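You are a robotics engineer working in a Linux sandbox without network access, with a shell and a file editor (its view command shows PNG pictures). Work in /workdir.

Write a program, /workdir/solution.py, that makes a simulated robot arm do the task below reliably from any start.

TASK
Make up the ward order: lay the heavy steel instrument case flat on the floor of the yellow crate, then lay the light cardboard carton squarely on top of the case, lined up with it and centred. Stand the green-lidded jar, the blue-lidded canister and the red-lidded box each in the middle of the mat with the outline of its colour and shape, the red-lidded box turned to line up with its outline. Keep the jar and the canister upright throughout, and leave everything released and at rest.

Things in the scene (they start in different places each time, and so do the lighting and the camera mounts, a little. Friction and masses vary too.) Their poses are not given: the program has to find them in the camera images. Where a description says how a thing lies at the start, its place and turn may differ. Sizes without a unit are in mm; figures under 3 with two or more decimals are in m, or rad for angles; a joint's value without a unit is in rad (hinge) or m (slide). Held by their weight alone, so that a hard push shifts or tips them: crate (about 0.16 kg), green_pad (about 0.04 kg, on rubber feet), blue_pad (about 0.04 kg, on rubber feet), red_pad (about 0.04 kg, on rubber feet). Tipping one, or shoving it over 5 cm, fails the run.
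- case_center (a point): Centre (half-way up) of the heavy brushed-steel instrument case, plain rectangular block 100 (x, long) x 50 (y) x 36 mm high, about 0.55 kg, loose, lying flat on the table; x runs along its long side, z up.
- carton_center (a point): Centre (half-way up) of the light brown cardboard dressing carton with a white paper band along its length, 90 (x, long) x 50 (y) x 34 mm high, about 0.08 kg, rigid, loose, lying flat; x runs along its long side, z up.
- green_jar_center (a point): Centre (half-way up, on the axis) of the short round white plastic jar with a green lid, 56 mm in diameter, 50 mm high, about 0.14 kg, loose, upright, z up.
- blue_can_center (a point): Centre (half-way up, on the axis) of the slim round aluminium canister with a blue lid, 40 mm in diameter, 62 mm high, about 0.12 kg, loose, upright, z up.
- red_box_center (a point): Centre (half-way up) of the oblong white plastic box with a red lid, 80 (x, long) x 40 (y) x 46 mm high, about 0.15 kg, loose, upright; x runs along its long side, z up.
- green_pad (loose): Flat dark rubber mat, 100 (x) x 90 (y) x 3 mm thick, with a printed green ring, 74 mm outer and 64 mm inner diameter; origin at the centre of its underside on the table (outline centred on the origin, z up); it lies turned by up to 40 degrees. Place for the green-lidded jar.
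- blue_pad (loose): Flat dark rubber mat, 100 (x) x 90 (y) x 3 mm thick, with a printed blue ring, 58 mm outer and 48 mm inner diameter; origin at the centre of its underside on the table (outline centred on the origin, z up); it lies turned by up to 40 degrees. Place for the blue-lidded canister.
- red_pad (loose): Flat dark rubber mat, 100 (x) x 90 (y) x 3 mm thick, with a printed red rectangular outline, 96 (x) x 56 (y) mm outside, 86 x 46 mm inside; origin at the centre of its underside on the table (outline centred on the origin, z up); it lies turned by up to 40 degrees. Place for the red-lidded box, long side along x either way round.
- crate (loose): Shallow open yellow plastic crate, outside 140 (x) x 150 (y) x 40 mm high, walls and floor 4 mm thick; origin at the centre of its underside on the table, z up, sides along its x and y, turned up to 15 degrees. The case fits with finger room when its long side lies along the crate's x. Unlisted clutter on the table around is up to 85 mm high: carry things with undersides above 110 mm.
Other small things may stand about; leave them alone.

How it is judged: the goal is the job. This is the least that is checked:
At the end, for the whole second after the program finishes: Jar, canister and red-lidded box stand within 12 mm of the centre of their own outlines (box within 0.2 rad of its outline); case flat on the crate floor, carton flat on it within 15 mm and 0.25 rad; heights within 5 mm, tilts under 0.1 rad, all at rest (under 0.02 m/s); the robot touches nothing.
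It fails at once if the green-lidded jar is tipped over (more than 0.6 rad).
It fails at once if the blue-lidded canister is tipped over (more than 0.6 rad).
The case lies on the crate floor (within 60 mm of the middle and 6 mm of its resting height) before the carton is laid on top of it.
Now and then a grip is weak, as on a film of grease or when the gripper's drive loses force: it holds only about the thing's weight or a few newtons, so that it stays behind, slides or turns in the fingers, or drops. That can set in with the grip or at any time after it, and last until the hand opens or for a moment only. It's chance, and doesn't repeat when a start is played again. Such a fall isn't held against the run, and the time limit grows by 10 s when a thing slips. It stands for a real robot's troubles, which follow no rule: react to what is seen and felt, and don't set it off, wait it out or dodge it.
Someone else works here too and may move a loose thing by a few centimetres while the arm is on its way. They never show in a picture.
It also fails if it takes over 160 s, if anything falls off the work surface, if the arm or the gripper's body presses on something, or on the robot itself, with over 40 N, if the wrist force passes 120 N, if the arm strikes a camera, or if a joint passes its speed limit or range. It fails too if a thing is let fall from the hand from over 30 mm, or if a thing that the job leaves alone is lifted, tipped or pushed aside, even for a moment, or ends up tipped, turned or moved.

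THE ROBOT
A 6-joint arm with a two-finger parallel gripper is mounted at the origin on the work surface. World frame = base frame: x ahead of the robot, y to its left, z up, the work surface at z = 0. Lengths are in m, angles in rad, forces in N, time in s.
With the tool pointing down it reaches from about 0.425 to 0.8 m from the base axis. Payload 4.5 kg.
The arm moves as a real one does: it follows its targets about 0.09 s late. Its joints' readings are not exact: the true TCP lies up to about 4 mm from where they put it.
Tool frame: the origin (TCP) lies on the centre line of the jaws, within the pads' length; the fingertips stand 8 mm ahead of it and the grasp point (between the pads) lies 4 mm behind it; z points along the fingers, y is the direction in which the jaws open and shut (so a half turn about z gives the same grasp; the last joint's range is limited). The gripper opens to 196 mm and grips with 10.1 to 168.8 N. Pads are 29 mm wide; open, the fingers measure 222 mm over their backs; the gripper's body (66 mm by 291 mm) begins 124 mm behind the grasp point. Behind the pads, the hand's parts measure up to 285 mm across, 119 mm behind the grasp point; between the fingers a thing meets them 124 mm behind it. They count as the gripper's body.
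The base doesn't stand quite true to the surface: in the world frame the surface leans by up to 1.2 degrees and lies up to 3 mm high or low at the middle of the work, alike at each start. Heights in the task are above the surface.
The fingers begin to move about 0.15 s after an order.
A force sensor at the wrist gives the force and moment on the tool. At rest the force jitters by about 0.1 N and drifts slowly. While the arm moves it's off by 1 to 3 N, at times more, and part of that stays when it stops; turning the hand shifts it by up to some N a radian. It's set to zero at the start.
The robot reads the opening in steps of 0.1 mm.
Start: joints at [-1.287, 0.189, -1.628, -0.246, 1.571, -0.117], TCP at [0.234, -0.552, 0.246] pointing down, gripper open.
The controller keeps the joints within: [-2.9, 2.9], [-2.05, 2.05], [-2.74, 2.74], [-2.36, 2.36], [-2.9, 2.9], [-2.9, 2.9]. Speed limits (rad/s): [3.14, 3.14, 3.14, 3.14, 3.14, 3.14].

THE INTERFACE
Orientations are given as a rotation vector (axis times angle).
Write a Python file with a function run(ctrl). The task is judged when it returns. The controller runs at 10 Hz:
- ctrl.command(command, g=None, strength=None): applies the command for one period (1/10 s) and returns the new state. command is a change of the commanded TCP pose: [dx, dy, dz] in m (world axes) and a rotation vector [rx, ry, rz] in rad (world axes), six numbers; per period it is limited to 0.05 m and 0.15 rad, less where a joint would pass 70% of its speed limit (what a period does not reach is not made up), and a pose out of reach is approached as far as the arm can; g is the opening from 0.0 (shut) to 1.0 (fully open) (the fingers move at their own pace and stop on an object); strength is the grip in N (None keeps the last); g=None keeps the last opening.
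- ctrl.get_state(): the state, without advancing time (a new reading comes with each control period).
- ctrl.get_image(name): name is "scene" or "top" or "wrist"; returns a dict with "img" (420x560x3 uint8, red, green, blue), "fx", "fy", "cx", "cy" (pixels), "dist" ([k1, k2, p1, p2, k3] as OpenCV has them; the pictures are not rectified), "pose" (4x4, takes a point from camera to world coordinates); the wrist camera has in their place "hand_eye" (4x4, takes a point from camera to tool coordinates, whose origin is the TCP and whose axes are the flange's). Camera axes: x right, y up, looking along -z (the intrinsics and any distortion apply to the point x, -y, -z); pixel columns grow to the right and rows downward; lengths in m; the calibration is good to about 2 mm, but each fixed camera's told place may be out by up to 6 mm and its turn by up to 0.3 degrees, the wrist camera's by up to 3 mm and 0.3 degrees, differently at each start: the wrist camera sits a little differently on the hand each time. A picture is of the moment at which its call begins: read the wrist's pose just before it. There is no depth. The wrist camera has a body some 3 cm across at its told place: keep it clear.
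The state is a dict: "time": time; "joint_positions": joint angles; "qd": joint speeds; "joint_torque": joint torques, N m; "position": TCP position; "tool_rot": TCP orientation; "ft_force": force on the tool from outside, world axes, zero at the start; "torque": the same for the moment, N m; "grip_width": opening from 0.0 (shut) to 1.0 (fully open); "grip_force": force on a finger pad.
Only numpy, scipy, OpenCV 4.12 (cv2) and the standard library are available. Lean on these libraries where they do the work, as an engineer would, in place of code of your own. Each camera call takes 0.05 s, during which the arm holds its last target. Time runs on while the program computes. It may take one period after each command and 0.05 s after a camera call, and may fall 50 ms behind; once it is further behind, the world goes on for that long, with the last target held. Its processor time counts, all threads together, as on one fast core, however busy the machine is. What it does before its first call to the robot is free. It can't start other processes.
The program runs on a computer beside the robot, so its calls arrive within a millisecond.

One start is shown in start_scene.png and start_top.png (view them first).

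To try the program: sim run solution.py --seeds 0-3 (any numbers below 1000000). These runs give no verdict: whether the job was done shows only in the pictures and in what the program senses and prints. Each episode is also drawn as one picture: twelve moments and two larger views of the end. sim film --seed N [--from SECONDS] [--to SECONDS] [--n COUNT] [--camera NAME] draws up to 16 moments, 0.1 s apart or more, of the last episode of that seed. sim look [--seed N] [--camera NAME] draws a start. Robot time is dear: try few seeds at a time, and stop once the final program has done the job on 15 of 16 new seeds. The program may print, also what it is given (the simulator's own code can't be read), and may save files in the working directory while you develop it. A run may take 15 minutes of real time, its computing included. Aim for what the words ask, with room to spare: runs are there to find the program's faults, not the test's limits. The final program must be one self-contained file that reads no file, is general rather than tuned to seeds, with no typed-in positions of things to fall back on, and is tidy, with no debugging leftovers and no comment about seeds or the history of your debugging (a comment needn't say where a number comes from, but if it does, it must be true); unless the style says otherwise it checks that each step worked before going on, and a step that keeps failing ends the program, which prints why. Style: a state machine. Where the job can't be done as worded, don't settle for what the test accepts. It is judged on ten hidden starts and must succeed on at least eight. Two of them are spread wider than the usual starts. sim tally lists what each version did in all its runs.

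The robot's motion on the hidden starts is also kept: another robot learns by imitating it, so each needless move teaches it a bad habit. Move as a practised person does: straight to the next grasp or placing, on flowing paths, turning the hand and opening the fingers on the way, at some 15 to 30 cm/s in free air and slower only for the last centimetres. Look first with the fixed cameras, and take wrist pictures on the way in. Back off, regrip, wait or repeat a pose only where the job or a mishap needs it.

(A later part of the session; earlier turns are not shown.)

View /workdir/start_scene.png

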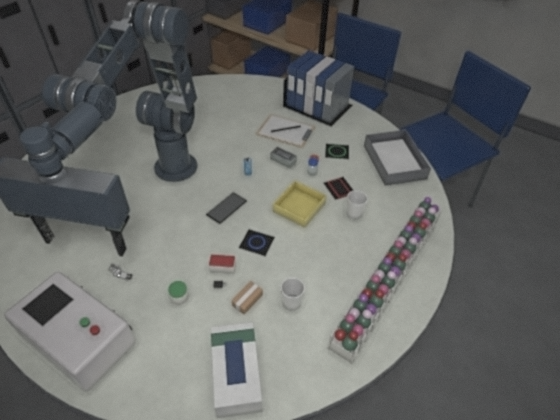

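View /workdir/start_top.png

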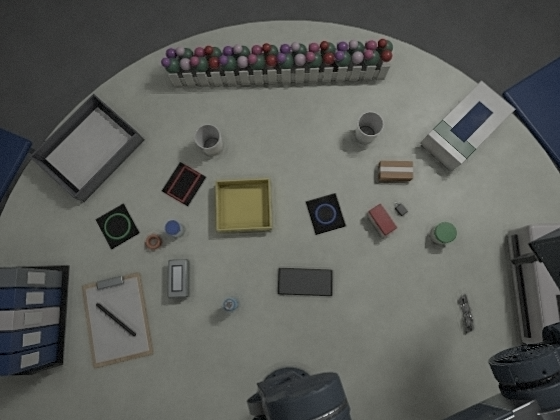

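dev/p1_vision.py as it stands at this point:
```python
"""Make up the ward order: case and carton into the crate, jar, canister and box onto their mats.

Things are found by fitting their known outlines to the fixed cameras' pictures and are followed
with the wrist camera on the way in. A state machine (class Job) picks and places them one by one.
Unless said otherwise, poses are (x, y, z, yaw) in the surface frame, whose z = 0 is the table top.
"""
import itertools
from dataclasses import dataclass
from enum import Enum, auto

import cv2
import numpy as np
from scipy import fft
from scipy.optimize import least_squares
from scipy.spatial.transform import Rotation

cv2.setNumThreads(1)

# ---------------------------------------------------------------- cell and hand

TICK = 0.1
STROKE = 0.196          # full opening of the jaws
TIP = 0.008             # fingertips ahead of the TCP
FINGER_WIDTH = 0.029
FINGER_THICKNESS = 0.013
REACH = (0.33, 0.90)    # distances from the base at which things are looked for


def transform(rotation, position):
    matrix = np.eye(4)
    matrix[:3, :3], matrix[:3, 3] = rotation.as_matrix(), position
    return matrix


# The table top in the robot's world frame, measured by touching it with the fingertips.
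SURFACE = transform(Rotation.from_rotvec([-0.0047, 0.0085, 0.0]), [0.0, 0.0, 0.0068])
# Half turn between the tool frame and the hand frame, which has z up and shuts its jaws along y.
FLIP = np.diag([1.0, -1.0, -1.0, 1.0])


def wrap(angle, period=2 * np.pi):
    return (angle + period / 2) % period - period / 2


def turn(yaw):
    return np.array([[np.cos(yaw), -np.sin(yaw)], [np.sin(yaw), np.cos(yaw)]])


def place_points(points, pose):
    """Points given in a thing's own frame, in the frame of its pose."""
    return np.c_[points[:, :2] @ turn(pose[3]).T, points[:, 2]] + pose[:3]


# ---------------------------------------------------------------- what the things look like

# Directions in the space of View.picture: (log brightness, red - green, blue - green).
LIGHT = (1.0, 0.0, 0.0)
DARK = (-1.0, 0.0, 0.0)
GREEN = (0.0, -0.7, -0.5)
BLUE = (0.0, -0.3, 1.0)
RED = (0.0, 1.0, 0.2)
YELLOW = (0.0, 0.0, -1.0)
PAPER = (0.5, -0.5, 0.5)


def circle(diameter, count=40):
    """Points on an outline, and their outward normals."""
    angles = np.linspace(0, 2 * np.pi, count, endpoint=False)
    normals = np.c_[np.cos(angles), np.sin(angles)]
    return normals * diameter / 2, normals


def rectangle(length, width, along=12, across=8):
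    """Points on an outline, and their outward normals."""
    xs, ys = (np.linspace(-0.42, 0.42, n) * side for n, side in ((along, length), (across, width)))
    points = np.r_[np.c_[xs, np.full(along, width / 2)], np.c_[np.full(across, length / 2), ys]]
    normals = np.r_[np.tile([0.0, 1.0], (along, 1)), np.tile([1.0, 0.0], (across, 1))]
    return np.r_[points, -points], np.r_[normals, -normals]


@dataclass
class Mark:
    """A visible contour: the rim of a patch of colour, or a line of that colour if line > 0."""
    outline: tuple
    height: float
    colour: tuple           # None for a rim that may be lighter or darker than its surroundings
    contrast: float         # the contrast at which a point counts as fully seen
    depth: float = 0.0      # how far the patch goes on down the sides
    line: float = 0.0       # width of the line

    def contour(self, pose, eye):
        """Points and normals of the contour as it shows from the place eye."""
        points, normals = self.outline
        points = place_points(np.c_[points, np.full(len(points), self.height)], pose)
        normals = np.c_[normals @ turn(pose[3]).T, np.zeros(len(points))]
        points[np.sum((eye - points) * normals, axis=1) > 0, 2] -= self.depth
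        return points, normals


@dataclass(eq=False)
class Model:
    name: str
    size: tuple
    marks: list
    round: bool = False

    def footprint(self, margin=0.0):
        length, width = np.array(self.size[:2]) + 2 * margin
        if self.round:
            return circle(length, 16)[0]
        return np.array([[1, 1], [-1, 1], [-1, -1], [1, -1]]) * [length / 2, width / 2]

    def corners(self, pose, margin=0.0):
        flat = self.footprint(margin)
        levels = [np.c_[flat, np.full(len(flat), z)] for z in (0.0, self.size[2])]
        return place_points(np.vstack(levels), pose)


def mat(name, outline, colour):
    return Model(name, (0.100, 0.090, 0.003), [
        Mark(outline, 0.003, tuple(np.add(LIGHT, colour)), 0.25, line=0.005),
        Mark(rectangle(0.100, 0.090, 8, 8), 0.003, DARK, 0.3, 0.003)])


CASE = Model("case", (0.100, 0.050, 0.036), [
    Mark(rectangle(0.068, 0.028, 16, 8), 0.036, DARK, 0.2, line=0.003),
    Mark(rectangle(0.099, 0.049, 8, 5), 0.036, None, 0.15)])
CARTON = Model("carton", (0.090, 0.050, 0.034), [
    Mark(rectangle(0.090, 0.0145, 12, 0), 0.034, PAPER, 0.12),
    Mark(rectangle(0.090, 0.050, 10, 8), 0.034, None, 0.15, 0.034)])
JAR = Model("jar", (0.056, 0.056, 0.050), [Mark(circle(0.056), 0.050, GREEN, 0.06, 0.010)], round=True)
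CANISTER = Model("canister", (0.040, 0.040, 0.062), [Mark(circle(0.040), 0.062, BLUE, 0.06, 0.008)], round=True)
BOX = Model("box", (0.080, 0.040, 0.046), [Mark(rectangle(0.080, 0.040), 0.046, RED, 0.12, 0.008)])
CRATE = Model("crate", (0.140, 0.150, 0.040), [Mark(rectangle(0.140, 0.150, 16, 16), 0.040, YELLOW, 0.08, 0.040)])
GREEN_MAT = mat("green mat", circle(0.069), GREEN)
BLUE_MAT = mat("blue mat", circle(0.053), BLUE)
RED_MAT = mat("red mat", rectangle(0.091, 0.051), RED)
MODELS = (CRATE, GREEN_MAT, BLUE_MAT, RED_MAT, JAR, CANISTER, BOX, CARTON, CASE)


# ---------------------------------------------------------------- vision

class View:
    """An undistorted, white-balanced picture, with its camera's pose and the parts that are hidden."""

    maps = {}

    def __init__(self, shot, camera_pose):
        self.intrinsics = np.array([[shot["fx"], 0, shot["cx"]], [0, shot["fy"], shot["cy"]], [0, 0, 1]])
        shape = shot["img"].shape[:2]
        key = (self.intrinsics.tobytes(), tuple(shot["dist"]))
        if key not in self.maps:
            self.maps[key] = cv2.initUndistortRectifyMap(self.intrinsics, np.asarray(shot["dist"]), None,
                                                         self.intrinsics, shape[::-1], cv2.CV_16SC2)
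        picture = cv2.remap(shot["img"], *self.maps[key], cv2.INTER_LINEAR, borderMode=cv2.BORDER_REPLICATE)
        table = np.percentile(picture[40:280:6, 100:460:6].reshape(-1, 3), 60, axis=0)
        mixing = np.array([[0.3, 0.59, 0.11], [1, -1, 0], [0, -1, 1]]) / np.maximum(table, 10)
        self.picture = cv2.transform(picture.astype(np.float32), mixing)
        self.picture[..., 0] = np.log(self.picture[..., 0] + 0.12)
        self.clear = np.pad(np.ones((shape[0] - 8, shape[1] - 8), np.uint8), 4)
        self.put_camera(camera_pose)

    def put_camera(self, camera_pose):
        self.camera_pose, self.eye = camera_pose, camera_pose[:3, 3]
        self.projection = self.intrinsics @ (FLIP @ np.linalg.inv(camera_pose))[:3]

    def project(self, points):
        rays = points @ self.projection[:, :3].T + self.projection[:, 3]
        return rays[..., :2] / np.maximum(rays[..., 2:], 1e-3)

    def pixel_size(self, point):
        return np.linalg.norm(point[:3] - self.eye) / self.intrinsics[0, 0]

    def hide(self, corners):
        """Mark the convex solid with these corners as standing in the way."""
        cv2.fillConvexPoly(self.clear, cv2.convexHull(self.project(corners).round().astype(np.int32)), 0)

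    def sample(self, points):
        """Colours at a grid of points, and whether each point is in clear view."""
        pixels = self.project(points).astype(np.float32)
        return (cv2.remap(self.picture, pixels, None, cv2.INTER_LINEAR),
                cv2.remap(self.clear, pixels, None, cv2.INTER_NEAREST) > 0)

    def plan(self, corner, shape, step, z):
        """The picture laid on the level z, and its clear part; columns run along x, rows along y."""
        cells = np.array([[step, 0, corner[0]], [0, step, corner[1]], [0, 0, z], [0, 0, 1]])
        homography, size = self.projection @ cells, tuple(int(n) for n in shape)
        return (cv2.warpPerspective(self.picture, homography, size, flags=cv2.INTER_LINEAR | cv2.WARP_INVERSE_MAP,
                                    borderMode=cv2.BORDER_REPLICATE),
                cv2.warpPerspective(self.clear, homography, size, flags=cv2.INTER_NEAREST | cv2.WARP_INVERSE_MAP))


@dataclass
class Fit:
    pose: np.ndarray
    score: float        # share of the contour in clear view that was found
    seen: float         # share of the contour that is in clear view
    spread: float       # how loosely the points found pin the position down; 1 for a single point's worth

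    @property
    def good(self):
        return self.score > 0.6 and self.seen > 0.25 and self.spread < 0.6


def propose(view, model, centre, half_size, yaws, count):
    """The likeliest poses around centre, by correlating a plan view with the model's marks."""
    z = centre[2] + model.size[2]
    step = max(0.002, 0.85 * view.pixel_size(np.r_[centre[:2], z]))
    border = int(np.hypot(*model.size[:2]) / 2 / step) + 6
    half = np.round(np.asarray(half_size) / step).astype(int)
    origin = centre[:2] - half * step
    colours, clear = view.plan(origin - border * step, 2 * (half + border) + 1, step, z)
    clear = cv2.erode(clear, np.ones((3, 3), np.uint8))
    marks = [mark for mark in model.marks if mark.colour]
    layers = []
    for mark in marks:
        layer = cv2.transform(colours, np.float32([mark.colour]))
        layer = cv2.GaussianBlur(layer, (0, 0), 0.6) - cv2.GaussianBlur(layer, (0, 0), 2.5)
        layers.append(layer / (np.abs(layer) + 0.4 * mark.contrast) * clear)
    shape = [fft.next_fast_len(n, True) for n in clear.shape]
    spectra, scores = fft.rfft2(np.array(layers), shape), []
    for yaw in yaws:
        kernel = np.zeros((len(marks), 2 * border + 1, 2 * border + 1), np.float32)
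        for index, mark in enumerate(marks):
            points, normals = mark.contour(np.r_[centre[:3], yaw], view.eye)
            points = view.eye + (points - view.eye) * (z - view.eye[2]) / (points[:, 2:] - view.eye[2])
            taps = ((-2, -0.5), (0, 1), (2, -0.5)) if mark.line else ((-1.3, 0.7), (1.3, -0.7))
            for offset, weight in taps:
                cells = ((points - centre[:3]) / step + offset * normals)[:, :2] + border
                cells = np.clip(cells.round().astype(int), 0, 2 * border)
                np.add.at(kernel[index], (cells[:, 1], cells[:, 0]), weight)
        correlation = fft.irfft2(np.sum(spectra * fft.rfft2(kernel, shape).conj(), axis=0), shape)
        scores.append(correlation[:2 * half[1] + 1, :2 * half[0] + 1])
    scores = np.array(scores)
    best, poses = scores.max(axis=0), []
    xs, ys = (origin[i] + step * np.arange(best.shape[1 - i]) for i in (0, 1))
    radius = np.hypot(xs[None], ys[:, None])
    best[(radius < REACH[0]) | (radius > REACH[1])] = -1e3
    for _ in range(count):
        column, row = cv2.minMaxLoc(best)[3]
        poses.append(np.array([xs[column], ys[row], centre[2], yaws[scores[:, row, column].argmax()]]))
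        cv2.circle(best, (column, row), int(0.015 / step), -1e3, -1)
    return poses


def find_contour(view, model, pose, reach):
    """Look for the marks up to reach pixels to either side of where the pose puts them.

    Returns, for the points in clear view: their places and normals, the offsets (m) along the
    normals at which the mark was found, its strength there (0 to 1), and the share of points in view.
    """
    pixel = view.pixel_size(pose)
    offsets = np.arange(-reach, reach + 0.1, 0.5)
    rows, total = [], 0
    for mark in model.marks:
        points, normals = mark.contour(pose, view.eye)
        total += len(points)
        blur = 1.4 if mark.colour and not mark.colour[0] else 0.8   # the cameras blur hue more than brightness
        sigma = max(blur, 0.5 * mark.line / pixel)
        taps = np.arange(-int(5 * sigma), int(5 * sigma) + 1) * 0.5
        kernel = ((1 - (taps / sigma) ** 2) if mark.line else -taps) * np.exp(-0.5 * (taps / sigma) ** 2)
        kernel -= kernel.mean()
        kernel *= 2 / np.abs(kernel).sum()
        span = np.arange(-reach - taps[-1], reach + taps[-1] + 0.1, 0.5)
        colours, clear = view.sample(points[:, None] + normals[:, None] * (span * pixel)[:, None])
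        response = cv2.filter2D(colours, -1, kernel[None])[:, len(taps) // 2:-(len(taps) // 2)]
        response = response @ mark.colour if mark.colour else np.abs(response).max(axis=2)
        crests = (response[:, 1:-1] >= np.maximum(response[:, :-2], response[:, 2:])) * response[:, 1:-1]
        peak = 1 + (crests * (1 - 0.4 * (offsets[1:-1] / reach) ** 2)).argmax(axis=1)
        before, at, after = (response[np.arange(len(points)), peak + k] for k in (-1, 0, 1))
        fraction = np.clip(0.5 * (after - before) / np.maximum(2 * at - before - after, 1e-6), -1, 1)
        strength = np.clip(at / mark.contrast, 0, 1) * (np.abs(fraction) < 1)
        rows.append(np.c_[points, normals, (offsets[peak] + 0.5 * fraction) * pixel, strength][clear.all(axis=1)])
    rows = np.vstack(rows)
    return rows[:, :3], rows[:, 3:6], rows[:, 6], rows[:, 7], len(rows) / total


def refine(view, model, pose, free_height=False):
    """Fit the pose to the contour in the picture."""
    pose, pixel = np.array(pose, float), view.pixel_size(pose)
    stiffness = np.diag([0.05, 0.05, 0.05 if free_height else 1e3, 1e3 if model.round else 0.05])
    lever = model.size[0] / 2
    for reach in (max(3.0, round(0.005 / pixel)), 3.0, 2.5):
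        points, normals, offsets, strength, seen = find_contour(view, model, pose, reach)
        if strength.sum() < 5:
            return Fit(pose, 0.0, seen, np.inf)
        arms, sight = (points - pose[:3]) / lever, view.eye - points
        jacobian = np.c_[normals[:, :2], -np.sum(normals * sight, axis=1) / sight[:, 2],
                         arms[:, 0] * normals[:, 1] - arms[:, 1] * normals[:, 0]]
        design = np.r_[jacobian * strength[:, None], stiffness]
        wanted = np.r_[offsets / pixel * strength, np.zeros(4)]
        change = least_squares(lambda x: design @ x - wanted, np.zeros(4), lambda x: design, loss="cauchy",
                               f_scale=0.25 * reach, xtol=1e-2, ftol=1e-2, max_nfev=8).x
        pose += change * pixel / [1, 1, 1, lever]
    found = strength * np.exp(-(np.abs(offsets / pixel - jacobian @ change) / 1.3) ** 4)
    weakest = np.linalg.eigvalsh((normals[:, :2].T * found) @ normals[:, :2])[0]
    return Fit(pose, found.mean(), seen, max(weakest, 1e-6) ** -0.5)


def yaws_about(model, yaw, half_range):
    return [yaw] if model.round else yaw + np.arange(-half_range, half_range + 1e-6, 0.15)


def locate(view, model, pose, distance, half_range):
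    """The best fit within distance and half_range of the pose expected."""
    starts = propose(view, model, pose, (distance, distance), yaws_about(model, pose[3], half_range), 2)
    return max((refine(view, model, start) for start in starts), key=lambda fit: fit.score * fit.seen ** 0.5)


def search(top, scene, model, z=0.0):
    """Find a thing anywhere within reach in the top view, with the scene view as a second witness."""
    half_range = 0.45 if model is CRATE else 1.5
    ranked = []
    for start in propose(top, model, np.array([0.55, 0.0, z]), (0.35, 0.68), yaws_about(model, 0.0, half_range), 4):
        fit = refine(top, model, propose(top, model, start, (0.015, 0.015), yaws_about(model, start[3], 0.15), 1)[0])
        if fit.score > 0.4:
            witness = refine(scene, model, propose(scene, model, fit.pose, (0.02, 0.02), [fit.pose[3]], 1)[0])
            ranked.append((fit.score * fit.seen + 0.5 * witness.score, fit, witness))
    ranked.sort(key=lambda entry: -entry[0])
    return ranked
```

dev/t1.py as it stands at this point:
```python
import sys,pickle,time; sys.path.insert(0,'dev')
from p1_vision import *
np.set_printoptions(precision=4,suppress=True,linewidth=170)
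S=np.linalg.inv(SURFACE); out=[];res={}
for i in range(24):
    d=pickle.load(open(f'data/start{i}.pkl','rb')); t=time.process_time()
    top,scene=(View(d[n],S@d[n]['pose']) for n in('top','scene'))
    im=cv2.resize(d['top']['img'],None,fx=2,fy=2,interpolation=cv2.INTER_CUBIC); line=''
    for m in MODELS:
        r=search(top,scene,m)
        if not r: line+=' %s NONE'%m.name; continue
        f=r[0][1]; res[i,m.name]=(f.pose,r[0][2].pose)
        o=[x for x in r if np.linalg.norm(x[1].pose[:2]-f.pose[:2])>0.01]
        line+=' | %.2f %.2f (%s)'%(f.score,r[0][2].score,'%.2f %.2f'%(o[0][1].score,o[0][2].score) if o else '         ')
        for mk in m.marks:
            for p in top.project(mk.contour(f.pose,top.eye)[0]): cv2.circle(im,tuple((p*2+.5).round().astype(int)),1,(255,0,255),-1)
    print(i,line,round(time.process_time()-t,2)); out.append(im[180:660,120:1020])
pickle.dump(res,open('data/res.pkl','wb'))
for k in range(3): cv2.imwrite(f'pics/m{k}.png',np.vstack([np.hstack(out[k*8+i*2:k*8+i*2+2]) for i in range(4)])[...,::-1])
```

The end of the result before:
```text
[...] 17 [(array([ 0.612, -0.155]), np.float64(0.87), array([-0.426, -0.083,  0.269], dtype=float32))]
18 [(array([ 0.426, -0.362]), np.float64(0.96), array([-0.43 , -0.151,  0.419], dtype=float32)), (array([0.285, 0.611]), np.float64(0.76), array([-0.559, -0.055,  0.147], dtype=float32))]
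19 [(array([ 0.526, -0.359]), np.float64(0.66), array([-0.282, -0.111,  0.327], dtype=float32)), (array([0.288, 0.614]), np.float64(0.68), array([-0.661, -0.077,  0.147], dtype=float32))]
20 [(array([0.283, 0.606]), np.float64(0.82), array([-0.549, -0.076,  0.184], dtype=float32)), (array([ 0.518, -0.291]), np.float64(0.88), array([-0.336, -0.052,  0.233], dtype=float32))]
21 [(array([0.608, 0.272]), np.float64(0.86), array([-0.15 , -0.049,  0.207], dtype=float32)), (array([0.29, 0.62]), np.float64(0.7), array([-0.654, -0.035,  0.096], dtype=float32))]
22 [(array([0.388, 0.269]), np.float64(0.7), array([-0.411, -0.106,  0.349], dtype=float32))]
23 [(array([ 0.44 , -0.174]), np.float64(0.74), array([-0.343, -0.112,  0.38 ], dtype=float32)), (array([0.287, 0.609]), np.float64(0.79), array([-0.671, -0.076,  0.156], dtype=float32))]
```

```bash
cd /workdir; python3 - <<'E'
s=open('dev/p1_vision.py').read()
def rep(a,b):
    global s
    assert a in s,a
    s=s.replace(a,b)
rep('''    colour: tuple           # None for a rim that may be lighter or darker than its surroundings
''','''    colour: tuple           # how it differs from its surroundings; None if that depends on the light
''')
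rep('''    line: float = 0.0       # width of the line
''','''    line: float = 0.0       # width of the line
    any_edge: bool = False  # once roughly placed, any change of colour counts
''')
rep('0.036, None, 0.15)','0.036, None, 0.15, any_edge=True)')
rep('0.034, None, 0.15, 0.034)','0.034, BROWN, 0.12, 0.034, any_edge=True)')
rep('PAPER = ','BROWN = (0.0, 0.7, -0.5)\nPAPER = ')
rep('''        blur = 1.4 if mark.colour and not mark.colour[0] else 0.8 ''','''        blur = 0.9 if mark.any_edge or mark.colour[0] else 1.4 ''')
rep('response @ mark.colour if mark.colour else np.abs(response).max(axis=2)','np.abs(response).max(axis=2) if mark.any_edge else response @ mark.colour')
rep('''        rows.append(np.c_[points, normals, (offsets[peak] + 0.5 * fraction) * pixel, strength][clear.all(axis=1)])
''','''        found = np.c_[points, normals, offsets[peak] + 0.5 * fraction, strength, np.full(len(points), blur)]
        rows.append(found[clear.all(axis=1)])
''')
rep('rows[:, 7], len','rows[:, 7], rows[:, 8], len')
rep('''the offsets (m) along the
    normals at which the mark was found, its strength there (0 to 1), and the share of points in view.''','''the offsets along the normals
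    at which the mark was found, its strength (0 to 1) and blur there; and the share of points in view.''')
rep('offsets, strength, seen = ','offsets, strength, blur, seen = ')
rep('offsets / pixel * strength','offsets * strength')
rep('np.abs(offsets / pixel - jacobian @ change) / 1.3','(offsets - jacobian @ change) / (1.5 * blur)')
rep('GREEN, 0.06','GREEN, 0.08');rep('BLUE, 0.06','BLUE, 0.12')
open('dev/p1_vision.py','w').write(s)
E
python3 dev/t1.py
```

```text
0  | 1.00 0.99 (0.53 0.99) | 1.00 0.54 (0.56 0.46) | 1.00 0.63 (0.66 0.56) | 0.96 0.69 (0.56 0.45) | 1.00 0.97 (         ) | 0.97 0.81 (0.44 0.24) | 1.00 0.68 (0.50 0.24) | 0.97 0.95 (         ) | 0.94 0.89 (0.68 0.89) 1.55
1  | 1.00 1.00 (0.58 1.00) | 0.99 0.95 (0.59 0.41) | 0.99 0.91 (0.68 0.58) | 0.95 0.76 (0.57 0.52) | 0.99 0.81 (         ) | 0.98 0.77 (0.42 0.00) | 1.00 1.00 (0.50 0.29) | 0.92 0.76 (0.50 0.61) | 0.90 0.75 (0.61 0.48) 1.44
2  | 1.00 0.77 (0.48 0.77) | 1.00 0.96 (0.60 0.42) | 1.00 0.73 (0.72 0.59) | 0.92 0.72 (0.52 0.72) | 0.98 0.82 (0.41 0.34) | 0.98 0.81 (0.50 0.30) | 1.00 0.98 (0.48 0.43) | 0.93 0.96 (0.41 0.31) | 0.98 0.66 (0.61 0.11) 1.32
3  | 1.00 0.93 (0.61 0.93) | 0.98 0.94 (0.56 0.40) | 1.00 0.69 (0.69 0.47) | 0.99 0.60 (0.58 0.46) | 0.99 0.97 (0.41 0.44) | 0.98 0.67 (0.52 0.34) | 1.00 0.98 (0.49 0.28) | 0.94 0.90 (0.66 0.62) | 0.98 0.69 (0.48 0.19) 1.43
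4  | 1.00 0.98 (0.51 0.98) | 0.99 0.73 (0.61 0.48) | 0.99 0.66 (0.68 0.54) | 0.95 0.65 (0.59 0.47) | 0.98 0.90 (0.41 0.28) | 0.96 0.73 (0.76 0.44) | 1.00 0.98 (0.50 0.26) | 0.95 0.96 (0.46 0.54) | 0.87 0.57 (0.59 0.45) 1.83
5  | 0.96 0.98 (0.60 0.98) | 0.99 0.93 (0.58 0.43) | 0.99 0.69 (0.67 0.59) | 0.95 0.76 (0.56 0.41) | 0.97 0.90 (0.42 0.00) | 0.91 0.71 (0.61 0.37) | 1.00 0.96 (0.50 0.26) | 0.89 0.94 (0.47 0.57) | 0.84 0.75 (0.57 0.08) 1.75
6  | 1.00 0.92 (0.53 0.92) | 1.00 0.66 (0.55 0.44) | 0.99 0.96 (0.66 0.53) | 0.90 0.62 (         ) | 0.99 0.92 (0.44 0.26) | 0.98 0.71 (0.62 0.33) | 1.00 0.98 (0.50 0.31) | 0.94 0.97 (0.53 0.41) | 0.95 0.43 (0.40 0.49) 1.64
7  | 0.99 0.93 (0.47 0.93) | 0.99 0.67 (0.59 0.47) | 0.99 0.65 (0.68 0.55) | 0.96 0.66 (0.50 0.66) | 0.99 0.96 (0.42 0.15) | 0.97 0.96 (0.42 0.11) | 1.00 0.96 (0.50 0.32) | 0.95 0.95 (0.44 0.28) | 0.95 0.83 (0.49 0.42) 1.41
8  | 1.00 0.95 (0.54 0.95) | 1.00 0.88 (0.58 0.42) | 0.99 0.58 (0.69 0.49) | 0.97 0.57 (0.59 0.41) | 0.99 0.87 (0.43 0.30) | 0.89 0.70 (0.72 0.43) | 1.00 0.99 (0.50 0.16) | 0.93 0.94 (0.40 0.24) | 0.90 0.56 (0.65 0.14) 1.38
9  | 1.00 0.96 (0.63 0.36) | 1.00 0.94 (0.56 0.43) | 1.00 0.67 (0.68 0.60) | 0.90 0.77 (0.57 0.46) | 1.00 0.90 (0.41 0.28) | 0.88 0.72 (0.57 0.33) | 1.00 0.95 (0.49 0.21) | 0.85 0.93 (0.44 0.33) | 0.93 0.59 (0.49 0.59) 1.4
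10  | 1.00 0.83 (0.63 0.84) | 1.00 0.83 (0.58 0.44) | 1.00 0.53 (0.68 0.57) | 0.94 0.75 (         ) | 1.00 0.81 (0.43 0.00) | 0.97 0.75 (0.57 0.30) | 1.00 0.95 (0.49 0.26) | 0.90 0.96 (0.40 0.42) | 0.93 0.43 (0.46 0.29) 1.45
11  | 1.00 0.99 (0.59 0.99) | 0.99 0.84 (0.58 0.48) | 0.99 0.84 (0.67 0.61) | 0.92 0.74 (0.62 0.50) | 0.99 0.79 (         ) | 0.96 0.73 (0.83 0.54) | 1.00 0.97 (0.49 0.44) | 0.94 0.80 (0.48 0.46) | 0.91 0.55 (0.58 0.40) 1.5
12  | 1.00 0.99 (0.54 0.99) | 0.99 0.92 (0.57 0.35) | 0.99 0.67 (0.67 0.51) | 0.96 0.65 (0.57 0.43) | 0.99 0.92 (         ) | 0.91 0.90 (0.74 0.49) | 1.00 1.00 (0.50 0.33) | 0.93 0.95 (0.49 0.36) | 0.96 0.43 (0.67 0.23) 1.46
13  | 0.99 0.96 (0.64 0.96) | 1.00 0.75 (0.56 0.40) | 1.00 0.88 (0.66 0.56) | 0.90 0.70 (         ) | 0.99 0.82 (0.41 0.18) | 0.90 0.89 (0.47 0.21) | 1.00 0.99 (0.49 0.42) | 0.84 0.95 (0.41 0.37) | 0.99 0.42 (0.54 0.47) 1.38
14  | 1.00 0.94 (0.58 0.94) | 1.00 0.74 (0.56 0.40) | 1.00 0.66 (0.69 0.45) | 0.97 0.48 (0.58 0.47) | 0.99 0.99 (         ) | 0.97 0.97 (0.69 0.40) | 1.00 1.00 (0.50 0.19) | 0.89 0.98 (         ) | 0.96 0.52 (0.68 0.09) 1.38
15  | 0.99 0.96 (0.65 0.96) | 1.00 0.74 (0.41 0.76) | 1.00 0.89 (0.66 0.61) | 0.94 0.72 (0.57 0.49) | 0.99 0.79 (         ) | 0.99 0.90 (0.52 0.35) | 1.00 0.99 (0.45 0.45) | 0.89 0.94 (0.52 0.41) | 0.97 0.65 (0.51 0.24) 1.35
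16  | 0.98 0.89 (0.62 0.88) | 1.00 0.91 (0.46 0.30) | 0.99 0.76 (0.69 0.49) | 0.95 0.56 (0.58 0.43) | 0.99 0.93 (0.43 0.14) | 0.94 0.95 (0.81 0.56) | 1.00 0.99 (0.50 0.22) | 0.94 0.86 (0.43 0.59) | 0.96 0.80 (0.54 0.35) 1.35
17  | 1.00 0.99 (0.67 0.99) | 1.00 0.93 (0.54 0.39) | 1.00 0.79 (0.66 0.56) | 0.90 0.73 (0.56 0.50) | 1.00 0.93 (0.40 0.13) | 0.98 0.69 (         ) | 1.00 0.98 (0.49 0.18) | 0.94 0.90 (         ) | 0.80 0.74 (0.49 0.32) 1.37
18  | 0.99 0.83 (0.57 0.83) | 1.00 0.96 (0.55 0.44) | 0.99 0.69 (0.67 0.49) | 0.87 0.52 (0.56 0.44) | 0.99 0.90 (0.43 0.00) | 0.99 0.79 (0.63 0.30) | 1.00 0.97 (0.50 0.00) | 0.95 0.90 (0.43 0.55) | 0.94 0.52 (         ) 1.37
19  | 1.00 0.99 (0.63 0.99) | 1.00 0.96 (0.55 0.42) | 0.98 0.66 (0.67 0.57) | 0.93 0.68 (0.49 0.69) | 0.99 0.96 (         ) | 0.90 0.85 (0.67 0.53) | 1.00 0.76 (0.49 0.31) | 0.93 0.93 (         ) | 0.87 0.53 (0.50 0.27) 1.38
20  | 1.00 0.99 (0.52 0.99) | 1.00 0.97 (0.61 0.38) | 0.91 0.84 (0.71 0.47) | 0.95 0.51 (         ) | 0.99 0.89 (         ) | 0.98 0.65 (0.82 0.50) | 1.00 0.99 (0.48 0.14) | 0.91 0.67 (0.42 0.51) | 0.90 0.52 (0.46 0.17) 1.29
21  | 0.99 0.76 (0.60 0.76) | 1.00 0.96 (0.53 0.41) | 0.97 0.69 (0.64 0.51) | 0.89 0.63 (0.53 0.45) | 1.00 0.76 (0.42 0.31) | 0.97 0.63 (0.44 0.39) | 1.00 1.00 (0.43 0.28) | 0.98 0.83 (0.79 0.83) | 0.91 0.68 (0.52 0.10) 1.36
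22  | 1.00 0.85 (0.57 0.84) | 1.00 0.90 (0.58 0.47) | 1.00 0.66 (0.68 0.55) | 0.93 0.68 (         ) | 0.99 0.97 (         ) | 0.92 0.77 (0.43 0.29) | 1.00 0.99 (0.50 0.38) | 0.82 0.90 (0.43 0.43) | 0.98 0.51 (0.57 0.28) 1.36
23  | 0.99 0.99 (0.53 0.99) | 1.00 0.85 (0.56 0.45) | 1.00 0.71 (0.70 0.53) | 0.94 0.64 (0.58 0.44) | 0.99 0.98 (0.40 0.32) | 0.94 0.95 (0.75 0.44) | 1.00 1.00 (0.50 0.38) | 0.90 0.94 (0.46 0.51) | 0.97 0.52 (0.66 0.08) 1.23
```

```bash
cd /workdir; cat > dev/t3.py <<'E'
import sys,pickle,time; sys.path.insert(0,'dev')
from p1_vision import *
np.set_printoptions(precision=3,suppress=True,linewidth=190)
S=np.linalg.inv(SURFACE);res=pickle.load(open('data/res.pkl','rb'))
CUP=Model('cup',(.068,.068,.085),[Mark(circle(.066),.085,LIGHT,.1,line=.003)],round=True)
RING=Model('ring',(.044,.044,.02),[Mark(circle(.036),.02,BROWN,.1,line=.008)],round=True)
def dist(m,p,q):
    fp=(place_points(np.c_[m.footprint(),np.zeros(len(m.footprint()))],p)[:,:2]*1000).astype('f4')
    return -cv2.pointPolygonTest(fp,tuple(map(float,q[:2]*1000)),True)
crops=[]
for i in range(24):
  d=pickle.load(open(f'data/start{i}.pkl','rb'))
  top,scene=(View(d[n],S@d[n]['pose']) for n in('top','scene'))
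  cups=[locate(top,CUP,np.array([.72,y,0,0]),.11,0) for y in(.22,-.22)]
  ring=locate(top,RING,np.array([.48,.3,0,0]),.12,0)
  o=[]
  for m in MODELS[4:]:
    p=res[i,m.name][0]
    fp=np.vstack([mk.contour(p,top.eye)[0] for mk in m.marks])
    g=min(dist(m,p,c.pose)-34 for c in cups);r=dist(m,p,ring.pose)-22
    k=min(dist(n,res[i,n.name][0],q) for n in (CRATE,)+MODELS[4:] if n is not m for q in fp)
    o.append('%s c%4d r%4d k%4d'%(m.name[:4],g,r,k))
  print(i,' | '.join(o),[round(c.score,2) for c in cups])
P=np.array([res[k][0] for k in res]);r=np.hypot(P[:,0],P[:,1]);a=np.arctan2(P[:,1],P[:,0]);print(r.min(),r.max(),a.min(),a.max())
E
python3 dev/t3.py
```

```text
0 jar c 223 r 571 k  52 | cani c 217 r 479 k  52 | box c  83 r 101 k  78 | cart c 302 r 511 k  57 | case c  85 r 563 k  88 [np.float64(0.99), np.float64(0.93)]
1 jar c 350 r 113 k  41 | cani c  83 r 164 k  71 | box c 303 r 118 k 149 | cart c 261 r  55 k  41 | case c 272 r 478 k 252 [np.float64(0.81), np.float64(0.85)]
2 jar c 152 r  78 k  50 | cani c 258 r 102 k  50 | box c 185 r 523 k  56 | cart c  23 r 546 k  61 | case c 280 r  48 k 173 [np.float64(0.74), np.float64(1.0)]
3 jar c  68 r 548 k  57 | cani c 229 r 413 k  47 | box c 299 r  32 k 176 | cart c  30 r 100 k 175 | case c 144 r 475 k  52 [np.float64(0.94), np.float64(0.88)]
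4 jar c 251 r 659 k 159 | cani c 186 r 459 k  49 | box c  51 r  66 k  51 | cart c 213 r 319 k  49 | case c  94 r  34 k  49 [np.float64(0.89), np.float64(0.9)]
5 jar c 174 r  90 k  47 | cani c  26 r  39 k 121 | box c 266 r 153 k 215 | cart c 220 r 468 k  40 | case c 231 r 596 k  45 [np.float64(0.87), np.float64(0.87)]
6 jar c 133 r 537 k  58 | cani c  43 r 221 k  55 | box c 242 r 611 k  81 | cart c 193 r 801 k 202 | case c  33 r 127 k  59 [np.float64(0.83), np.float64(0.34)]
7 jar c 217 r 366 k  46 | cani c 143 r 510 k  39 | box c  77 r 204 k 316 | cart c 228 r 624 k  88 | case c  49 r 479 k  40 [np.float64(0.93), np.float64(0.88)]
8 jar c 153 r 622 k  81 | cani c 252 r 789 k 110 | box c  49 r 226 k 109 | cart c 320 r 164 k 243 | case c 289 r 607 k  77 [np.float64(0.85), np.float64(0.83)]
9 jar c 319 r 540 k  40 | cani c 280 r 127 k  33 | box c 262 r  52 k  33 | cart c 122 r 582 k  69 | case c 206 r 457 k  44 [np.float64(0.91), np.float64(0.87)]
10 jar c 300 r 731 k  62 | cani c 359 r 112 k 130 | box c 177 r  66 k  53 | cart c 238 r 569 k  63 | case c 119 r  30 k  53 [np.float64(0.89), np.float64(0.87)]
11 jar c 308 r 576 k 162 | cani c 280 r 716 k 162 | box c 272 r  93 k  46 | cart c  38 r  46 k  55 | case c 180 r  31 k  46 [np.float64(0.76), np.float64(0.91)]
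12 jar c 105 r 507 k 108 | cani c 159 r 671 k 108 | box c 240 r  43 k  39 | cart c 148 r  55 k  38 | case c 223 r  73 k  73 [np.float64(0.9), np.float64(0.97)]
13 jar c 208 r 616 k  78 | cani c 256 r 123 k  46 | box c 182 r  58 k 112 | cart c 158 r 457 k  80 | case c 153 r  29 k  46 [np.float64(0.75), np.float64(0.73)]
14 jar c 198 r  66 k 132 | cani c 272 r 671 k  74 | box c 240 r 778 k  77 | cart c  95 r 619 k  66 | case c  42 r 209 k 135 [np.float64(0.87), np.float64(0.89)]
15 jar c 264 r 112 k  33 | cani c 355 r 566 k 131 | box c  62 r  36 k  64 | cart c 195 r  95 k  33 | case c 296 r 669 k 132 [np.float64(0.84), np.float64(0.94)]
16 jar c 165 r 431 k  55 | cani c 198 r 599 k 109 | box c 264 r 133 k  34 | cart c 134 r  87 k  35 | case c 269 r 749 k 114 [np.float64(0.9), np.float64(0.88)]
17 jar c 164 r 659 k  42 | cani c  98 r 491 k 160 | box c 276 r  35 k  95 | cart c 152 r  21 k  69 | case c 263 r 679 k  43 [np.float64(0.84), np.float64(0.86)]
18 jar c 264 r 492 k  68 | cani c 245 r 601 k  68 | box c  46 r  45 k  57 | cart c  54 r 572 k 139 | case c 194 r  12 k  78 [np.float64(0.87), np.float64(0.86)]
19 jar c 125 r  72 k  38 | cani c 211 r 677 k  37 | box c  29 r 115 k  69 | cart c 150 r 578 k  37 | case c 213 r  40 k  40 [np.float64(0.87), np.float64(0.87)]
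20 jar c 114 r  58 k  41 | cani c 169 r 590 k  71 | box c 215 r 701 k  74 | cart c  31 r 144 k  48 | case c 158 r  49 k  43 [np.float64(0.93), np.float64(0.85)]
21 jar c 182 r  38 k 112 | cani c  33 r 196 k 112 | box c 227 r 611 k  33 | cart c 281 r 827 k  37 | case c 237 r 718 k  34 [np.float64(0.78), np.float64(0.83)]
22 jar c 235 r 601 k 116 | cani c 275 r  58 k  72 | box c  59 r 534 k 105 | cart c 209 r 120 k  72 | case c  18 r 170 k  95 [np.float64(0.49), np.float64(0.88)]
23 jar c 254 r 142 k  29 | cani c 276 r 362 k  51 | box c  94 r 435 k  29 | cart c 321 r 532 k 131 | case c 317 r 222 k  30 [np.float64(0.95), np.float64(0.89)]
0.4211412440163381 0.7243314439708146 -0.8833180415484225 0.8762007568712205
```

```bash
cd /workdir; cat > dev/t4.py <<'E'
import sys,pickle,time; sys.path.insert(0,'dev')
from p1_vision import *
S=np.linalg.inv(SURFACE);res=pickle.load(open('data/res.pkl','rb'))
CORNER,SHAPE,STEP=np.array([0.2,-0.66]),(240,440),0.003
out=[]
for i in range(24):
  d=pickle.load(open(f'data/start{i}.pkl','rb'))
  top,scene=(View(d[n],S@d[n]['pose']) for n in('top','scene'))
  t=time.process_time()
  A=np.array([np.r_[res[i,m.name][0][:2],1] for m in MODELS]);B=np.array([res[i,m.name][1][:2]-res[i,m.name][0][:2] for m in MODELS])
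  sh=np.median(B,0)
  for k,v in enumerate((top,scene)):
    for m in MODELS: v.hide(m.corners(res[i,m.name][k],0.005))
  def edges(v,z,c):
    col,clear=v.plan(c,SHAPE,STEP,z)
    g=cv2.GaussianBlur(col[...,0],(0,0),0.8)
    G=cv2.Sobel(g,-1,1,0,scale=1/8)+1j*cv2.Sobel(g,-1,0,1,scale=1/8)
    G=G*G; G=G/(np.abs(G)+0.025**2)*cv2.erode(clear,np.ones((3,3)))
    return cv2.GaussianBlur(np.dstack([G.real,G.imag]).astype('f4'),(0,0),1.0)
  ag={}
  for z in (0,.055,.065,.075,.085):
    ag[z]=cv2.GaussianBlur(np.sum(edges(top,z,CORNER)*edges(scene,z,CORNER+sh),2),(0,0),2.5)
  tall=np.max([ag[z] for z in ag if z],0)
  col,clear=top.plan(CORNER,SHAPE,STEP,0.015)
  col=cv2.GaussianBlur(col,(0,0),0.8)
  bg=cv2.resize(cv2.medianBlur(np.clip(col[::4,::4,0]*100+200,0,255).astype('u1'),21),SHAPE).astype('f4')/100-2
  low=((np.hypot(col[...,1],col[...,2])>0.09)|(col[...,0]-bg<-0.6))&(clear>0)
  dt=time.process_time()-t
  im=np.repeat(np.clip((np.exp(top.plan(CORNER,SHAPE,STEP,0.075)[0][...,:1]))*130,0,255),3,2)
  im[...,2]+=np.clip(tall-0.03,0,1)*1200; im[...,0]+=low*120
  out.append(cv2.resize(np.clip(im,0,255).astype('u1').transpose(1,0,2)[::-1,::-1],None,fx=1.4,fy=1.4))
print(dt)
for k in range(2): cv2.imwrite(f'pics/m{k}.png',np.vstack([np.hstack(out[k*12+i*3:k*12+i*3+3]) for i in range(4)]))
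E
python3 dev/t4.py
```

View /workdir/pics/m0.png

```text
0.06617679100000018
```

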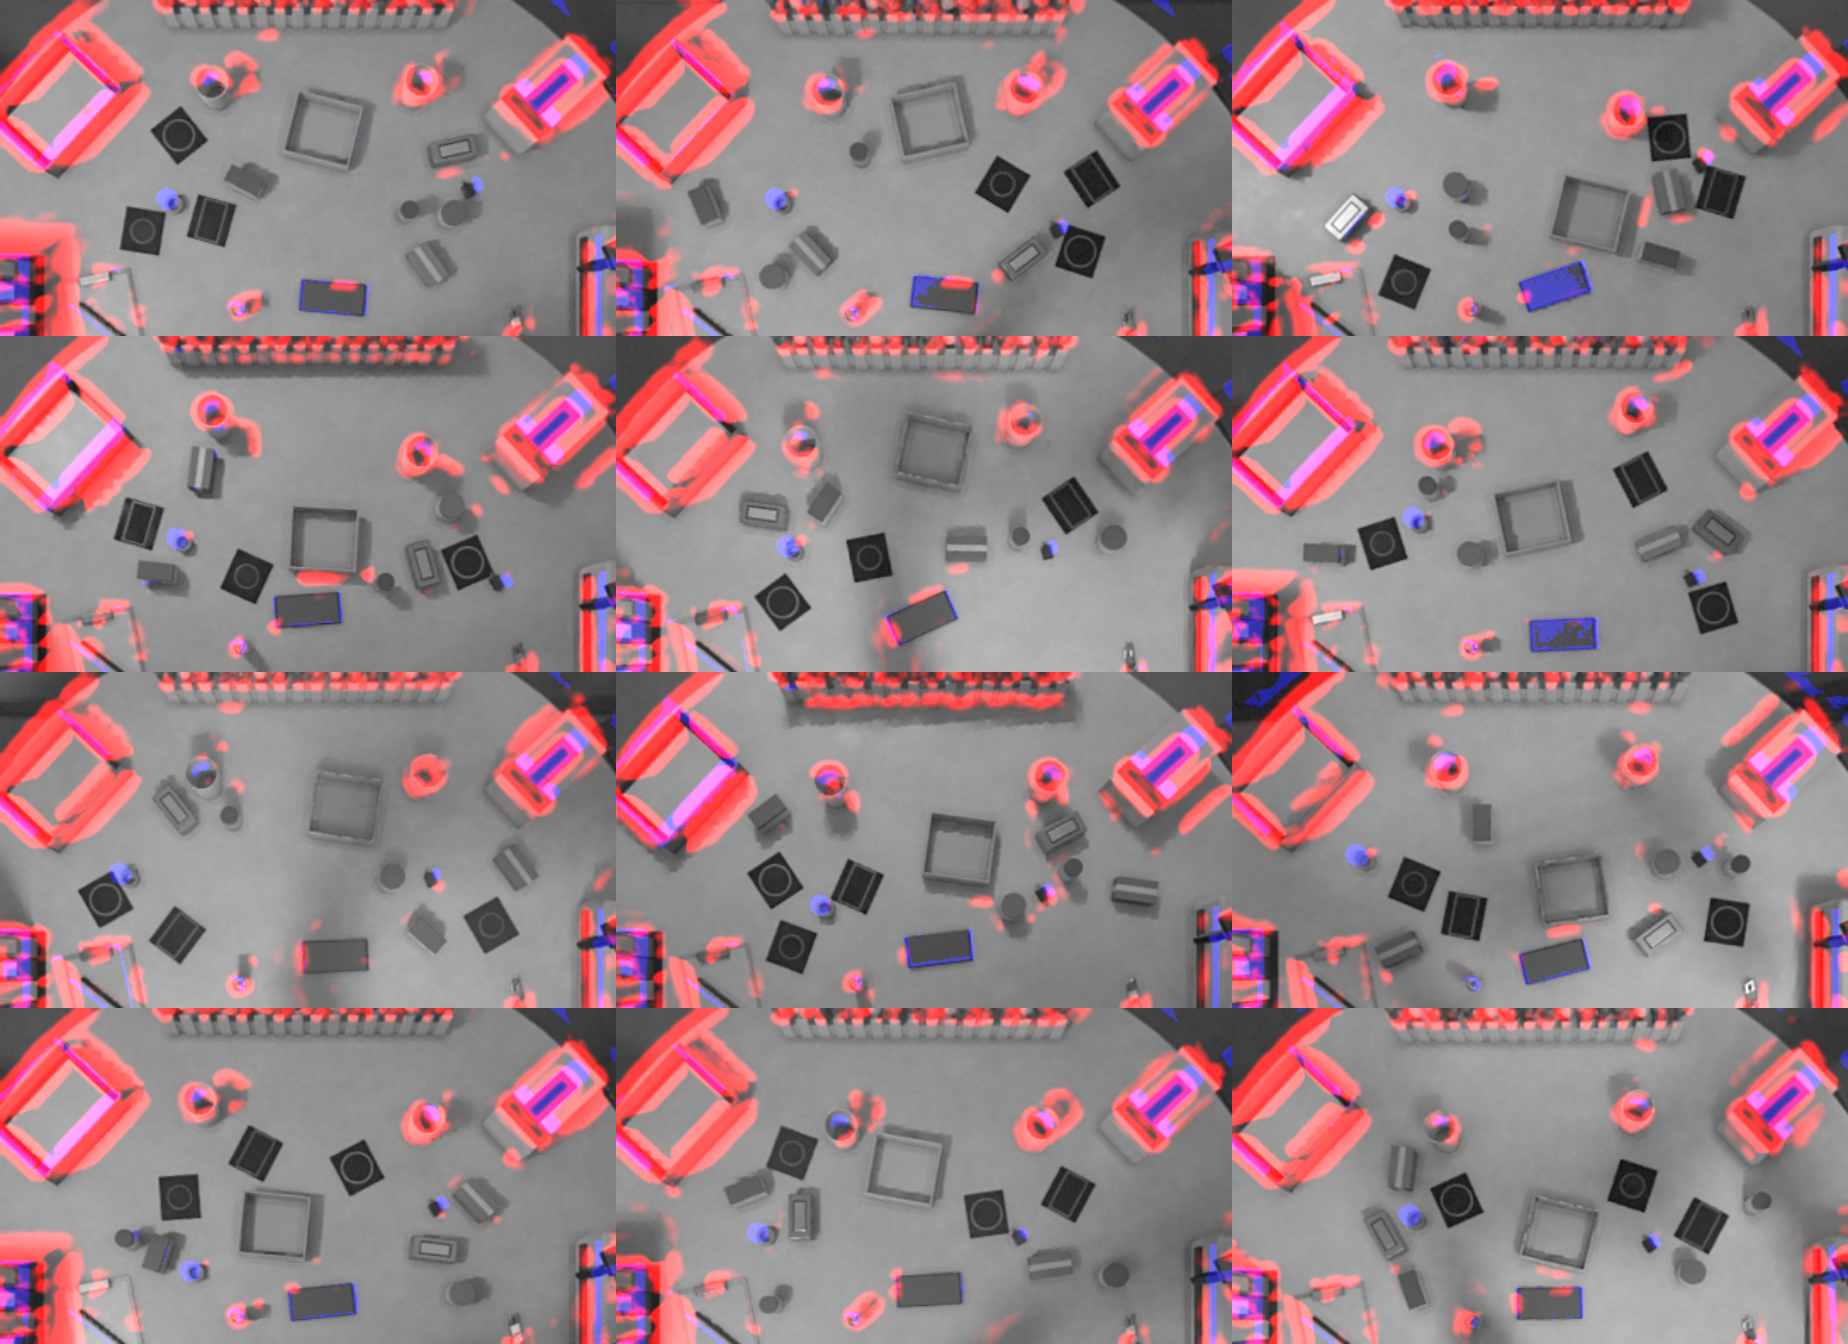

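```bash
cd /workdir; cat > dev/t4.py <<'E'
import sys,pickle,time; sys.path.insert(0,'dev')
from p1_vision import *
S=np.linalg.inv(SURFACE);res=pickle.load(open('data/res.pkl','rb'))
np.set_printoptions(precision=3,suppress=True,linewidth=190)
CUP=Model('cup',(.070,.070,.085),[Mark(circle(.066),.085,LIGHT,.08,line=.003),Mark(circle(.061),.085,DARK,.1)],round=True)
out=[]
for i in range(24):
  d=pickle.load(open(f'data/start{i}.pkl','rb'))
  top,scene=(View(d[n],S@d[n]['pose']) for n in('top','scene'))
  for m in MODELS: top.hide(m.corners(res[i,m.name][0],0.003))
  fs=[refine(top,CUP,p) for p in propose(top,CUP,np.array([.55,0,0]),(.35,.68),[0],6)]
  print(i,[(round(float(f.score),2),round(f.seen,1)) for f in fs],[f.pose[:2] for f in fs[:2]])
  im=cv2.resize(d['top']['img'],None,fx=3,fy=3,interpolation=cv2.INTER_CUBIC)
  for f in fs[:2]:
    c=(top.project(f.pose[None,:3]+[0,0,.085])[0]*3).astype(int)
    for p in top.project(CUP.marks[0].contour(f.pose,top.eye)[0][::2]): cv2.circle(im,tuple((p*3+1).round().astype(int)),1,(255,0,255),-1)
    out.append(cv2.getRectSubPix(im,(150,150),tuple(map(float,c))))
cv2.imwrite('pics/a.png',np.vstack([np.hstack(out[i*8:i*8+8]) for i in range(6)])[...,::-1])
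E
python3 dev/t4.py
```

View /workdir/pics/a.png

```text
0 [(0.91, 1.0), (0.86, 1.0), (0.65, 1.0), (0.61, 1.0), (0.63, 1.0), (0.63, 1.0)] [array([0.737, 0.205]), array([ 0.742, -0.241])]
1 [(0.8, 1.0), (0.8, 1.0), (0.69, 1.0), (0.67, 1.0), (0.6, 1.0), (0.6, 1.0)] [array([0.72 , 0.205]), array([ 0.725, -0.217])]
2 [(0.79, 1.0), (0.8, 0.9), (0.58, 1.0), (0.69, 1.0), (0.68, 1.0), (0.58, 1.0)] [array([0.743, 0.196]), array([ 0.679, -0.188])]
3 [(0.97, 1.0), (0.88, 1.0), (0.66, 1.0), (0.63, 1.0), (0.54, 1.0), (0.52, 1.0)] [array([0.755, 0.203]), array([ 0.668, -0.242])]
4 [(0.88, 1.0), (0.83, 1.0), (0.62, 1.0), (0.62, 1.0), (0.59, 1.0), (0.52, 1.0)] [array([ 0.732, -0.217]), array([0.686, 0.26 ])]
5 [(0.85, 1.0), (0.9, 1.0), (0.75, 1.0), (0.69, 1.0), (0.73, 1.0), (0.66, 1.0)] [array([ 0.761, -0.204]), array([0.682, 0.22 ])]
6 [(0.79, 1.0), (0.76, 1.0), (0.65, 1.0), (0.52, 1.0), (0.57, 1.0), (0.59, 1.0)] [array([0.696, 0.225]), array([ 0.702, -0.258])]
7 [(0.92, 1.0), (0.96, 1.0), (0.74, 1.0), (0.76, 1.0), (0.69, 1.0), (0.64, 1.0)] [array([ 0.692, -0.268]), array([0.683, 0.198])]
8 [(0.8, 1.0), (0.86, 1.0), (0.62, 1.0), (0.54, 1.0), (0.69, 1.0), (0.65, 1.0)] [array([0.711, 0.196]), array([ 0.723, -0.217])]
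9 [(0.91, 1.0), (0.83, 1.0), (0.65, 1.0), (0.69, 1.0), (0.72, 1.0), (0.68, 1.0)] [array([0.718, 0.23 ]), array([ 0.68 , -0.255])]
10 [(0.89, 1.0), (0.84, 1.0), (0.63, 1.0), (0.64, 1.0), (0.54, 1.0), (0.38, 1.0)] [array([0.663, 0.177]), array([ 0.666, -0.251])]
11 [(0.94, 1.0), (0.76, 1.0), (0.64, 1.0), (0.7, 1.0), (0.56, 1.0), (0.68, 1.0)] [array([ 0.702, -0.21 ]), array([0.659, 0.21 ])]
12 [(0.95, 1.0), (0.85, 1.0), (0.72, 1.0), (0.65, 1.0), (0.73, 1.0), (0.7, 1.0)] [array([ 0.702, -0.232]), array([0.699, 0.226])]
13 [(0.86, 1.0), (0.89, 1.0), (0.65, 1.0), (0.62, 1.0), (0.69, 1.0), (0.67, 1.0)] [array([ 0.71 , -0.202]), array([0.701, 0.258])]
14 [(0.94, 1.0), (0.93, 1.0), (0.65, 1.0), (0.62, 1.0), (0.6, 0.8), (0.71, 1.0)] [array([ 0.721, -0.255]), array([0.7  , 0.235])]
15 [(0.97, 1.0), (0.92, 1.0), (0.65, 1.0), (0.59, 1.0), (0.54, 1.0), (0.49, 1.0)] [array([ 0.757, -0.22 ]), array([0.711, 0.221])]
16 [(0.85, 1.0), (0.95, 1.0), (0.74, 1.0), (0.65, 1.0), (0.55, 1.0), (0.63, 1.0)] [array([0.716, 0.204]), array([ 0.732, -0.232])]
17 [(0.92, 1.0), (0.86, 1.0), (0.65, 1.0), (0.57, 0.7), (0.65, 1.0), (0.58, 1.0)] [array([0.745, 0.253]), array([ 0.733, -0.248])]
18 [(0.82, 1.0), (0.9, 1.0), (0.61, 1.0), (0.53, 1.0), (0.65, 1.0), (0.5, 1.0)] [array([0.707, 0.273]), array([ 0.712, -0.27 ])]
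19 [(0.95, 1.0), (0.89, 1.0), (0.66, 1.0), (0.64, 1.0), (0.7, 1.0), (0.66, 1.0)] [array([ 0.738, -0.2  ]), array([0.716, 0.19 ])]
20 [(0.84, 1.0), (0.88, 1.0), (0.69, 1.0), (0.57, 1.0), (0.59, 1.0), (0.59, 0.7)] [array([ 0.724, -0.203]), array([0.677, 0.196])]
21 [(0.91, 1.0), (0.93, 1.0), (0.49, 1.0), (0.55, 0.8), (0.58, 0.9), (0.55, 1.0)] [array([ 0.733, -0.244]), array([0.694, 0.266])]
22 [(0.95, 1.0), (0.9, 1.0), (0.63, 1.0), (0.68, 1.0), (0.56, 1.0), (0.55, 1.0)] [array([0.755, 0.244]), array([ 0.728, -0.255])]
23 [(0.96, 1.0), (0.95, 1.0), (0.71, 1.0), (0.58, 1.0), (0.64, 1.0), (0.48, 1.0)] [array([ 0.763, -0.241]), array([0.741, 0.203])]
```

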